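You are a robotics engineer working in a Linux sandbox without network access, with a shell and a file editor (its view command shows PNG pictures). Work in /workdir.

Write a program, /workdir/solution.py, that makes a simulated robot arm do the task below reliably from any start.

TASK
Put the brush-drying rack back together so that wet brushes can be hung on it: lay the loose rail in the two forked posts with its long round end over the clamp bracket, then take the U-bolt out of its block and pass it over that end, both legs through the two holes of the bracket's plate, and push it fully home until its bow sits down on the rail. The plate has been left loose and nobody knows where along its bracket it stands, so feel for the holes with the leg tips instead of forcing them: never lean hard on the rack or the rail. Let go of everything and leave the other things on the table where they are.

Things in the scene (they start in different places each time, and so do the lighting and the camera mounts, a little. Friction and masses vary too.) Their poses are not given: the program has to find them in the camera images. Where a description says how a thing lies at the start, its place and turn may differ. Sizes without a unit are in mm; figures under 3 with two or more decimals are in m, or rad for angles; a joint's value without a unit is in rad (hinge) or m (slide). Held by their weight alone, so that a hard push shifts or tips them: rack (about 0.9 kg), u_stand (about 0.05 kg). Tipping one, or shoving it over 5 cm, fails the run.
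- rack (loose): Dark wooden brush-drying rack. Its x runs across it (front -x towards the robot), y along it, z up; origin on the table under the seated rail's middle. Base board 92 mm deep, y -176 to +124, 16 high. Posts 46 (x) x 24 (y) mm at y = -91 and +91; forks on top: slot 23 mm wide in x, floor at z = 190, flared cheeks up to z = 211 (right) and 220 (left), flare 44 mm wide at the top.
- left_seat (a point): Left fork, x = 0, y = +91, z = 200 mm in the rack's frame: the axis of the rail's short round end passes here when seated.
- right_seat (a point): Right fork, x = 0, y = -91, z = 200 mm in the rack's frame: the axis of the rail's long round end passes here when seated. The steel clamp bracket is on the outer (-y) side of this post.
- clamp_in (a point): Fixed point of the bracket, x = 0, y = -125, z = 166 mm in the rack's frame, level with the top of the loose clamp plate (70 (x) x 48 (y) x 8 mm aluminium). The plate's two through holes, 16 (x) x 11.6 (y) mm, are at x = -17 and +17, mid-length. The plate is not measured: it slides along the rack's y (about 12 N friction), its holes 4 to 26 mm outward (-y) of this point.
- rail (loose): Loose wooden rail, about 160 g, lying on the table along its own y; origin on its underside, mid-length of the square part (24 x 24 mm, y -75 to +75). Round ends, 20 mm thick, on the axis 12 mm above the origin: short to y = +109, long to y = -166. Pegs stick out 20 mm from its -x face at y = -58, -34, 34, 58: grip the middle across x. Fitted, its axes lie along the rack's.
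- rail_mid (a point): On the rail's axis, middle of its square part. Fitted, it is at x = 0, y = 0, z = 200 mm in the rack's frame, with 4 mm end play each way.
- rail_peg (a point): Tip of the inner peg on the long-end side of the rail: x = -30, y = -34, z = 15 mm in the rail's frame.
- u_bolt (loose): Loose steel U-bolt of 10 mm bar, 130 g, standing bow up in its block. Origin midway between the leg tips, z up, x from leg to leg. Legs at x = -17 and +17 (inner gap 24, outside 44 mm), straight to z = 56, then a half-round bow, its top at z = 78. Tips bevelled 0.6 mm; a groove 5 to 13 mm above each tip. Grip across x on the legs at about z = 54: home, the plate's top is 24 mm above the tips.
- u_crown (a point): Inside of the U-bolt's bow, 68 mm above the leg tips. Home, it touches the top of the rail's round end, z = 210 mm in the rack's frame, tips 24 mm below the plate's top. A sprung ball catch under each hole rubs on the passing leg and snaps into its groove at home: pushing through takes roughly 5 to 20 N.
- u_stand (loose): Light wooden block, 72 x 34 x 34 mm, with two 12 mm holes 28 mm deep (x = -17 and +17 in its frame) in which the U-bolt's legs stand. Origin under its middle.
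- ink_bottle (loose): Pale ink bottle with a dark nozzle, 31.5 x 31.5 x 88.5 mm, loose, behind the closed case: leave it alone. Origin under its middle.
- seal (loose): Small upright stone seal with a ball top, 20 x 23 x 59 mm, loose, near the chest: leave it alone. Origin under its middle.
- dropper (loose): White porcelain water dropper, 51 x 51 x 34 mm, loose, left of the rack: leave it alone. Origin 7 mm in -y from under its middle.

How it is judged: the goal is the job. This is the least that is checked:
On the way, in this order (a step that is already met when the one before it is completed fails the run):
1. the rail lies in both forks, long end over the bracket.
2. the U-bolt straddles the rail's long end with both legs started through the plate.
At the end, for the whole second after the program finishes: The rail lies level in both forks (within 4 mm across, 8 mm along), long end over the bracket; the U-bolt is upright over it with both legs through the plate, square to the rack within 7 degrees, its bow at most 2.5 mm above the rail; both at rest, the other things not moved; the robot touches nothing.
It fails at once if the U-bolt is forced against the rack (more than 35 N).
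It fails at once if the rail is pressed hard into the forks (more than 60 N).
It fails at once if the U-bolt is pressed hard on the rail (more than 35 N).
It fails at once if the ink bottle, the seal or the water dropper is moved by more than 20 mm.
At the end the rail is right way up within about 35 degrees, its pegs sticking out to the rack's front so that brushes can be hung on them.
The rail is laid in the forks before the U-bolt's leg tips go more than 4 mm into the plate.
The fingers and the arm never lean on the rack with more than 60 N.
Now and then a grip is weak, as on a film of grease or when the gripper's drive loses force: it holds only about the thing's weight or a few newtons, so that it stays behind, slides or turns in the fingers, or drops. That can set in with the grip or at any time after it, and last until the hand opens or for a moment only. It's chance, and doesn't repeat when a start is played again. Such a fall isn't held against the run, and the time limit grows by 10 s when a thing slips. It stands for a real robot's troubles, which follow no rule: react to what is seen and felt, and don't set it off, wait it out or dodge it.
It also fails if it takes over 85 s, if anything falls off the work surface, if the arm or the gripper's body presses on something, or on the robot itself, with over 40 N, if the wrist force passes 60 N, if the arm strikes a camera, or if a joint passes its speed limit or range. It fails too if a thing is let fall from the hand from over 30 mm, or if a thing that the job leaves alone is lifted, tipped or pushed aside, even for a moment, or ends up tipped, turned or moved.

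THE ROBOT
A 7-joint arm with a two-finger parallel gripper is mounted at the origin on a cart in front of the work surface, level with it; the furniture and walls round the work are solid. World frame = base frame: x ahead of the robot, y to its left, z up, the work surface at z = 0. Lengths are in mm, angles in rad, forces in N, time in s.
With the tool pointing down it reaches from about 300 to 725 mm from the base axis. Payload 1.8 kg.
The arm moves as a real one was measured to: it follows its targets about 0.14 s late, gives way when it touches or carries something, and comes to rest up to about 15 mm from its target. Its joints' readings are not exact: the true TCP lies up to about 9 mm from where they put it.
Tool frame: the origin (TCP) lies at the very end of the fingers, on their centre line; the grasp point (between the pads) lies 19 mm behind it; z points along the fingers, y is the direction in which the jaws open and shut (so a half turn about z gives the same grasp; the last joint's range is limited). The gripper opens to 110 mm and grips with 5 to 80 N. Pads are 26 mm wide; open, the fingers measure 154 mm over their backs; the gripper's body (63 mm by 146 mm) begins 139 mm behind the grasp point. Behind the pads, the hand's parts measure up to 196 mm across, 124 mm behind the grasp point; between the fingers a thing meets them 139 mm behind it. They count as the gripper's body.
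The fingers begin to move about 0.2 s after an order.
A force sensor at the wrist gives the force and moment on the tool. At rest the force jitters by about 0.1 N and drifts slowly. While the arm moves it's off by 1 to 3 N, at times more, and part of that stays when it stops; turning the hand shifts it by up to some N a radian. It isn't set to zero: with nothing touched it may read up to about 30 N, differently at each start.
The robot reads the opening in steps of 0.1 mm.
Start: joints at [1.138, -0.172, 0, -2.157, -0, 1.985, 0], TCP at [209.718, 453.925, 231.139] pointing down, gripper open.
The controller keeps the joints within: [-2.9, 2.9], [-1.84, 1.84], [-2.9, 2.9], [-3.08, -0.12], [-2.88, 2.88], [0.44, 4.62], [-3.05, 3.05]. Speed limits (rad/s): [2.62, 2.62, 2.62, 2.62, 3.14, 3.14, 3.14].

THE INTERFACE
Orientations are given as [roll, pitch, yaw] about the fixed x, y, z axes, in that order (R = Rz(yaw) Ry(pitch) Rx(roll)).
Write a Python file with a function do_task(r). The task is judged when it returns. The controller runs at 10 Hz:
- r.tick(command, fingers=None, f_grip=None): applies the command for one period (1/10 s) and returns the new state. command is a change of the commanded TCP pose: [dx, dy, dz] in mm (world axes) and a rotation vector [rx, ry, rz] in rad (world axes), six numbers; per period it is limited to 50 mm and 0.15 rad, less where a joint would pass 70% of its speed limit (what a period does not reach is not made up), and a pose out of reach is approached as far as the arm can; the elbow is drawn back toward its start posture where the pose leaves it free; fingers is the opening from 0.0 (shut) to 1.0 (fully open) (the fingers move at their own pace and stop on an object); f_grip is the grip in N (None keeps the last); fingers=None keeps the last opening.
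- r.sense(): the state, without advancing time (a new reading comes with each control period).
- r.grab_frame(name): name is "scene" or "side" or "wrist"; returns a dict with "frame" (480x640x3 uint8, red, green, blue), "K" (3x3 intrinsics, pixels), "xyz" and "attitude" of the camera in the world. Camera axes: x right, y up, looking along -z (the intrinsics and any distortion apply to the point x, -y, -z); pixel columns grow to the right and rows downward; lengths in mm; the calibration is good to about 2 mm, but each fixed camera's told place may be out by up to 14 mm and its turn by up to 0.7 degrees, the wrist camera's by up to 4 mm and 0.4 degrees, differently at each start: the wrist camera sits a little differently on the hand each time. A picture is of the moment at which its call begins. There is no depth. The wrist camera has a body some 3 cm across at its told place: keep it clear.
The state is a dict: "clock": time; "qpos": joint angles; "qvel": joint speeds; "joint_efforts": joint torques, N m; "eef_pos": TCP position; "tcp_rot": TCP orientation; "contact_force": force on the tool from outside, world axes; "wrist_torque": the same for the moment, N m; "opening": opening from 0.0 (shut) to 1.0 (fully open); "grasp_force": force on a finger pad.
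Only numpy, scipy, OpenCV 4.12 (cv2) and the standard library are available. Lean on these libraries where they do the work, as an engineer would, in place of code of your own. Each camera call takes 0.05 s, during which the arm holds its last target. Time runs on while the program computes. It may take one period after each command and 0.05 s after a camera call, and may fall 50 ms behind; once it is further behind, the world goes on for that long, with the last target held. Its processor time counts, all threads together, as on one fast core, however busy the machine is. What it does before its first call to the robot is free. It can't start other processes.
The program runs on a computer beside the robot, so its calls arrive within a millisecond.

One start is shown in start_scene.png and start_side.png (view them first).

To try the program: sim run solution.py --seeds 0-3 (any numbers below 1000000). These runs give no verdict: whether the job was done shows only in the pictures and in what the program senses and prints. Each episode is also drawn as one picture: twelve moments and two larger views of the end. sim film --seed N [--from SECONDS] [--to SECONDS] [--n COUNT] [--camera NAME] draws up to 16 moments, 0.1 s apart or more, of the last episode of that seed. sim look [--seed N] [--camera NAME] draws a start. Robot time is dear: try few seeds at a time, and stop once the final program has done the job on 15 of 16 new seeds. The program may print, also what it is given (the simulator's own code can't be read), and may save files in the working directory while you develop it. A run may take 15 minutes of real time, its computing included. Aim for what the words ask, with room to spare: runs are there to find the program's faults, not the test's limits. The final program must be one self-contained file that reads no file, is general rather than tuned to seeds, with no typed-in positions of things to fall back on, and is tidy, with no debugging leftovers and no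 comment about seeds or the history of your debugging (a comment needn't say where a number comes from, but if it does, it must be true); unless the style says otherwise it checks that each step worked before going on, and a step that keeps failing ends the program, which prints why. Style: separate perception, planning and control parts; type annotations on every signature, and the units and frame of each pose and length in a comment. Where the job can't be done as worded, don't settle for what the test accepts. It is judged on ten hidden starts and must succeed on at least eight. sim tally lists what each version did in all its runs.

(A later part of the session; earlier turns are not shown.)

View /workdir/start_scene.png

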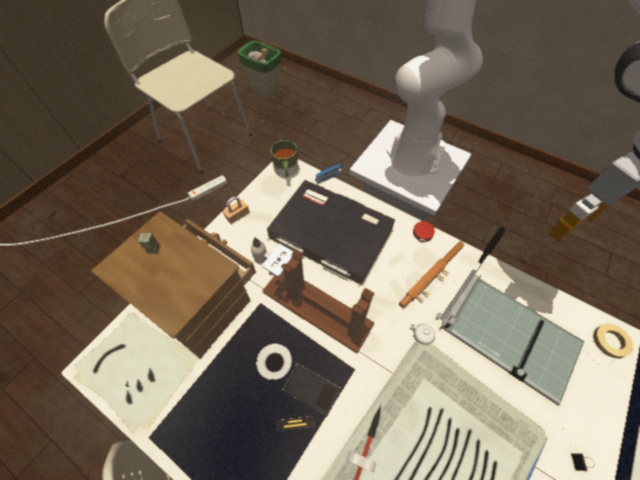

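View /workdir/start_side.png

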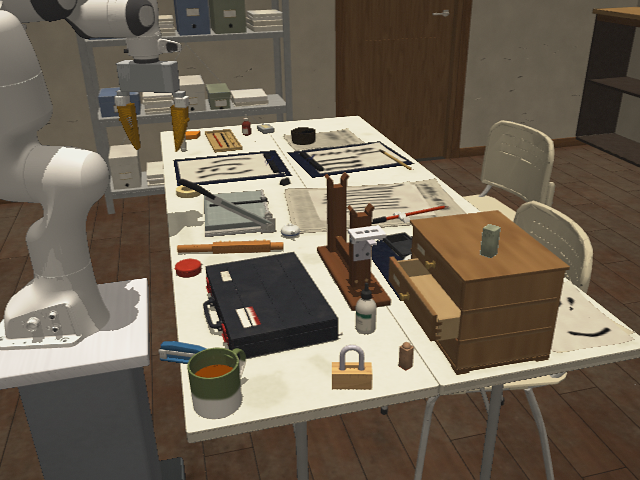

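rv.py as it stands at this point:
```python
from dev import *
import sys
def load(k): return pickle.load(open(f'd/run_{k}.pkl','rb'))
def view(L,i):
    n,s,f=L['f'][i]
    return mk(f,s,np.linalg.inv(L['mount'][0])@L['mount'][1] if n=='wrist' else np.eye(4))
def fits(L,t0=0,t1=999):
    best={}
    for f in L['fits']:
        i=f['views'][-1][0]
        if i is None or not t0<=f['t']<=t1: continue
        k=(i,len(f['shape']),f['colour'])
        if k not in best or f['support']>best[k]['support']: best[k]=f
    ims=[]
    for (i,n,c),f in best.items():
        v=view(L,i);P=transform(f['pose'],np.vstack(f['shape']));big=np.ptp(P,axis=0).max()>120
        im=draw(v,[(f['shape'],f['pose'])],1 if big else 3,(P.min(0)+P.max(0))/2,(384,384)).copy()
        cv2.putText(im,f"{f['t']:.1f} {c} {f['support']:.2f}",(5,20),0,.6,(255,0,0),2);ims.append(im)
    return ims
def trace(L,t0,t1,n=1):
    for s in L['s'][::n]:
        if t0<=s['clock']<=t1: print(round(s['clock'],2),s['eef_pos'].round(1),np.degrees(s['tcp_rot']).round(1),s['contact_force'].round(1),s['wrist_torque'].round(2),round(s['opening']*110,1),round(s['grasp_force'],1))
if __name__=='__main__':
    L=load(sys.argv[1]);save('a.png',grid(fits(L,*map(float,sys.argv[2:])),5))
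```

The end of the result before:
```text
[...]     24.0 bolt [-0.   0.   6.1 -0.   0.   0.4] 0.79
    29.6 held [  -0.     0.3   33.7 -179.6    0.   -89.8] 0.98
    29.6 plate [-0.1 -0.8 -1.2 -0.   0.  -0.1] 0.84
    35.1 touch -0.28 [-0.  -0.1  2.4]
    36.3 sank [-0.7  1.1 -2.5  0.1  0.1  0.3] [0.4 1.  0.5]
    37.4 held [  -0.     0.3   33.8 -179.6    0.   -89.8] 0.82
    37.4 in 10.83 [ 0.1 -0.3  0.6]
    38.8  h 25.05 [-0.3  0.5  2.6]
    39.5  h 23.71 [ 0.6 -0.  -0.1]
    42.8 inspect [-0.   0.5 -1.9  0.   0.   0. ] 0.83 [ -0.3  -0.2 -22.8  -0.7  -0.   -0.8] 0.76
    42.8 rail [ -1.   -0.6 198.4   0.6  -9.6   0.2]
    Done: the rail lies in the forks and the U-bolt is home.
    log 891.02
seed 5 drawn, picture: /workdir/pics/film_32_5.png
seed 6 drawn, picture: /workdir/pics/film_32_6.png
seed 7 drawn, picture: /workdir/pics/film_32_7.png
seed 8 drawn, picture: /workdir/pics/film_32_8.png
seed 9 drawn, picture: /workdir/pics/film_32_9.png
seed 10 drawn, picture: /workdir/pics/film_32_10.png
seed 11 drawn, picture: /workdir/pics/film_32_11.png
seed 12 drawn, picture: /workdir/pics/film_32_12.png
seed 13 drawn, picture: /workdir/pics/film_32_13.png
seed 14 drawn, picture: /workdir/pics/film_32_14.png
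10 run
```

```bash
cd /workdir; cat > ends.py <<'E'
from rv import *
ims=[]
for k in sys.argv[1:]:
    L=load(k);v=view(L,-1);R=[f for f in L['fits'] if len(f['shape'])==len(RACK)][-1]['pose']
    g=snap(v,RACK,wood(v.image),[R],30,BRACKET)[0].pose
    R=fit_outline([v],RACK,wood,g,(10,10,10,.01,.01,.02),placed(BRACKET,g)+placed(RAIL,g@pose((0,0,200)))).pose
    v.hand=[]
    im=draw(v,[],6,transform(R,[0,-40,190]),(480,480)).copy();c=v.project(transform(R,[0,-40,190]))*6
    for p in v.project(transform(R,[[-1.5,109,210],[-1.5,-166,200]]+[[-33.5,y,203] for y in (-58,-34,34,58)])):
        cv2.circle(im,tuple(np.round((p+.5)*6-c+239).astype(int)),2,(0,255,0),-1)
    cv2.putText(im,k,(5,20),0,.6,(255,0,0),2);ims.append(im)
save('b.png',grid(ims,4))
E
python3 ends.py 892.64 898.28 898.44 907.32 871.64 877.45 879.36 874.44 873.56 902.54 888.34 891.02; python3 -c "
from rv import *
L=load('902.54');trace(L,27.2,29.3)
A=load('898.44');trace(A,18.2,19.6);trace(A,29.7,34.3,2)
F=[f for f in A['fits'] if 20<f['t']<21][:1]+A['fits'][-2:]
save('a.png',np.hstack([draw(view(A,f['views'][-1][0]),[(RAIL,f['pose'])],3)[:,750:1400] for f in F]));print([f['support'] for f in F])"
```

View /workdir/b.png

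View /workdir/a.png

```text
27.28 [ 519.3 -281.9   48.1] [-179.7   -0.2  -69.2] [ 1.6  6.3 -1.8] [-0.21  0.16  0.24] 62.0 0.0
27.38 [ 519.5 -282.1   48. ] [-179.6   -0.2  -69.2] [ 2.2  6.3 -1.2] [-0.26  0.07  0.24] 62.0 0.0
27.48 [ 520.5 -282.4   47.8] [-179.5   -0.4  -69.2] [ 2.   6.5 -1. ] [-0.27  0.04  0.23] 62.0 0.0
27.58 [ 520.6 -282.4   47. ] [-179.5   -0.4  -69.2] [ 1.6  6.1 -1.5] [-0.27  0.03  0.23] 62.0 0.0
27.68 [ 520.4 -282.2   46.3] [-179.5   -0.3  -69.3] [ 1.7  6.3 -1.5] [-0.25  0.06  0.23] 62.0 0.0
27.78 [ 520.5 -282.4   46.3] [-179.5   -0.3  -69.4] [ 1.9  6.3 -1.4] [-0.27  0.03  0.24] 62.0 0.0
27.88 [ 520.7 -282.6   46.3] [-179.5   -0.3  -69.4] [ 1.7  6.2 -1.3] [-0.27  0.04  0.24] 62.0 0.0
27.98 [ 520.6 -282.6   46. ] [-179.5   -0.3  -69.5] [ 1.7  6.2 -1.3] [-0.26  0.05  0.24] 62.0 0.0
28.08 [ 520.8 -282.7   45.7] [-179.5   -0.3  -69.5] [ 2.   6.4 -1.4] [-0.26  0.04  0.23] 62.0 0.0
28.18 [ 520.7 -282.9   45.7] [-179.5   -0.3  -69.5] [ 1.9  6.1 -1.2] [-0.27  0.06  0.23] 62.0 0.0
28.28 [ 520.7 -283.    45.7] [-179.5   -0.3  -69.5] [ 2.1  6.1 -1.2] [-0.26  0.04  0.24] 62.0 0.0
28.38 [ 520.5 -283.2   45.7] [-179.5   -0.4  -69.5] [ 1.9  6.2 -0.9] [-0.23  0.03  0.23] 40.3 40.0
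28.48 [ 520.5 -283.2   45.7] [-179.5   -0.3  -69.5] [ 2.   6.3 -0.9] [-0.21  0.03  0.24] 40.3 40.0
28.58 [ 520.6 -283.3   45.7] [-179.5   -0.4  -69.5] [ 2.2  6.3 -2. ] [-0.22  0.04  0.24] 40.0 16.5
28.68 [ 521.1 -283.8   46.2] [-179.5   -0.5  -69.5] [ 1.7  6.7 -1.9] [-0.25  0.15  0.23] 42.1 3.3
28.78 [ 522.4 -284.9   47.6] [-179.4   -0.6  -69.5] [ 2.8  6.2 -2.3] [-0.26 -0.    0.24] 36.6 80.9
28.88 [ 522.4 -285.1   49.8] [-179.5   -0.5  -69.5] [ 2.   6.5 -2.8] [-0.28  0.03  0.23] 35.8 80.4
28.98 [ 521.4 -284.3   54. ] [-179.6   -0.4  -69.5] [ 2.   6.2 -3.4] [-0.25  0.06  0.23] 35.8 80.4
29.08 [ 521.  -283.7   61.1] [-179.6   -0.4  -69.5] [ 2.2  6.6 -3.2] [-0.27  0.05  0.24] 35.8 80.4
29.18 [ 521.5 -283.9   69.7] [-179.5   -0.4  -69.5] [ 2.   5.5 -2.3] [-0.26  0.05  0.24] 35.8 80.4
29.28 [ 522.  -284.2   76.8] [-179.4   -0.6  -69.5] [ 3.3  5.8 -1.8] [-0.26  0.06  0.23] 35.8 80.4
18.29 [645.  120.3 198.9] [175.2  -0.2 -91.6] [ 1.1 -6.1 -2.7] [-0.38 -0.47 -0.21] 21.7 40.0
18.39 [644.4 120.  196.6] [175.1  -0.2 -91.6] [ 1.4 -6.2 -1.2] [-0.34 -0.37 -0.2 ] 21.7 40.0
18.49 [644.7 120.1 195.5] [175.1  -0.2 -91.6] [ 1.4 -6.6 -0.3] [-0.32 -0.27 -0.18] 21.7 40.0
18.59 [645.1 120.2 195.5] [175.2  -0.1 -91.6] [ 1.  -6.4  1.8] [-0.37 -0.04 -0.19] 21.7 40.0
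18.69 [645.1 120.2 195.5] [175.2  -0.1 -91.6] [ 0.9 -6.4  2.4] [-0.38 -0.03 -0.2 ] 21.7 40.0
18.79 [645.  120.3 195.5] [175.2  -0.1 -91.6] [ 1.5 -7.2  2.5] [-0.64 -0.16 -0.18] 21.7 40.0
18.89 [645.  120.6 195.6] [175.2  -0.1 -91.6] [ 1.5 -6.6  0.9] [-0.58 -0.39 -0.2 ] 21.7 40.0
18.99 [644.9 121.4 195.5] [175.2  -0.  -91.6] [ 1.6 -6.2 -1. ] [-0.41 -0.42 -0.2 ] 47.3 0.0
19.09 [644.7 122.3 195.5] [175.2   0.  -91.5] [ 1.5 -6.  -1.2] [-0.41 -0.4  -0.21] 60.2 0.0
19.19 [644.7 122.5 195.5] [175.2   0.  -91.5] [ 1.4 -6.  -1.2] [-0.4 -0.4 -0.2] 61.8 0.0
19.29 [644.8 121.9 195.5] [175.2  -0.  -91.5] [ 1.5 -6.3 -1.4] [-0.42 -0.4  -0.21] 62.0 0.0
19.39 [644.9 121.3 195.7] [175.2  -0.1 -91.5] [ 1.7 -6.3 -1.4] [-0.42 -0.42 -0.21] 62.0 0.0
19.49 [645.7 120.4 198.5] [175.5  -0.2 -91.4] [ 1.6 -5.7 -3. ] [-0.42 -0.4  -0.21] 62.0 0.0
19.59 [647.5 120.1 208.6] [176.4  -0.3 -91.5] [ 2.1 -5.9 -2.9] [-0.42 -0.4  -0.22] 62.0 0.0
29.79 [643.1  -4.1 276.3] [-179.1    0.4  -91.8] [ 1.3 -6.  -2.4] [-0.41 -0.18 -0.25] 40.3 40.0
29.99 [642.6  -5.7 274.2] [-179.2    0.3  -91.8] [ 1.8 -5.9 -1.1] [-0.4  -0.13 -0.25] 40.3 40.0
30.19 [642.8  -7.9 261.7] [-179.2    0.1  -91.8] [ 1.6 -5.4 -2.3] [-0.41 -0.21 -0.25] 40.3 40.0
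30.39 [640.3  -9.1 254.3] [-179.6   -0.   -91.8] [ 1.  -5.8 -2. ] [-0.41 -0.11 -0.24] 40.3 40.0
30.59 [642.2  -8.9 254.7] [-179.3   -0.1  -91.7] [ 1.6 -5.9 -2. ] [-0.37 -0.21 -0.24] 40.3 40.0
30.79 [642.5  -9.3 254.5] [-179.2   -0.2  -91.7] [ 1.6 -6.1 -2.3] [-0.39 -0.16 -0.24] 40.3 40.0
30.99 [642.5  -9.9 254.1] [-179.2   -0.2  -91.7] [ 1.4 -6.2 -2.4] [-0.4  -0.17 -0.25] 40.3 40.0
31.19 [641.9  -9.2 254.4] [-179.2   -0.1  -91.7] [ 1.2 -6.4 -2.3] [-0.39 -0.12 -0.24] 40.3 40.0
31.39 [642.   -8.7 254.5] [-179.2    0.   -91.7] [ 1.5 -6.2 -2.1] [-0.4  -0.15 -0.25] 40.3 40.0
31.59 [642.1  -8.4 254.5] [-179.2    0.1  -91.7] [ 1.3 -6.3 -2.3] [-0.41 -0.15 -0.25] 40.3 40.0
31.79 [642.4  -8.5 253.4] [-179.1    0.1  -91.8] [ 1.5 -6.4 -2.2] [-0.41 -0.19 -0.25] 40.3 40.0
31.99 [641.3  -8.5 246.9] [-179.3    0.1  -91.8] [ 1.9 -6.3 -2.1] [-0.41 -0.15 -0.25] 40.3 40.0
32.19 [641.9  -8.3 240.4] [-179.2    0.1  -91.8] [ 1.9 -6.  -2.6] [-0.4  -0.17 -0.25] 40.3 40.0
32.39 [641.6  -8.2 234.1] [-179.2    0.1  -91.8] [ 1.7 -6.3 -2.9] [-0.4  -0.14 -0.24] 40.3 40.0
32.59 [642.6  -8.1 229.1] [-179.1    0.1  -91.8] [ 2.1 -6.2 -1.9] [-0.41 -0.21 -0.25] 40.3 40.0
32.79 [641.5  -7.9 222.6] [-179.2    0.1  -91.7] [ 2.  -6.2 -2.8] [-0.4  -0.11 -0.25] 40.3 40.0
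32.99 [643.1  -8.1 217. ] [-179.1    0.1  -91.8] [ 2.  -5.9 -2. ] [-0.4  -0.19 -0.24] 40.3 40.0
33.19 [641.8  -8.1 211.3] [-179.2    0.1  -91.7] [ 1.6 -6.4 -3.2] [-0.4  -0.12 -0.26] 40.3 40.0
33.39 [643.3  -8.  211.5] [-179.     0.1  -91.8] [ 1.2 -6.3 -2.5] [-0.41 -0.1  -0.25] 40.3 40.0
33.59 [643.3  -8.3 211.4] [-179.     0.1  -91.8] [ 1.7 -6.1 -2.1] [-0.41 -0.11 -0.25] 40.3 40.0
33.79 [642.3  -8.2 209.1] [-179.2    0.1  -91.8] [ 2.1 -7.2 -2.1] [-0.4  -0.21 -0.25] 40.3 40.0
33.99 [641.7  -8.2 206. ] [-179.3    0.1  -91.8] [ 1.5 -6.3 -2.1] [-0.4  -0.16 -0.24] 40.3 40.0
34.19 [642.7  -8.2 205.7] [-179.1    0.1  -91.8] [ 1.6 -6.  -0.6] [-0.41 -0.17 -0.24] 40.3 40.0
[0.7787878787878788, 0.8285024154589372, 0.7270408163265306]
```

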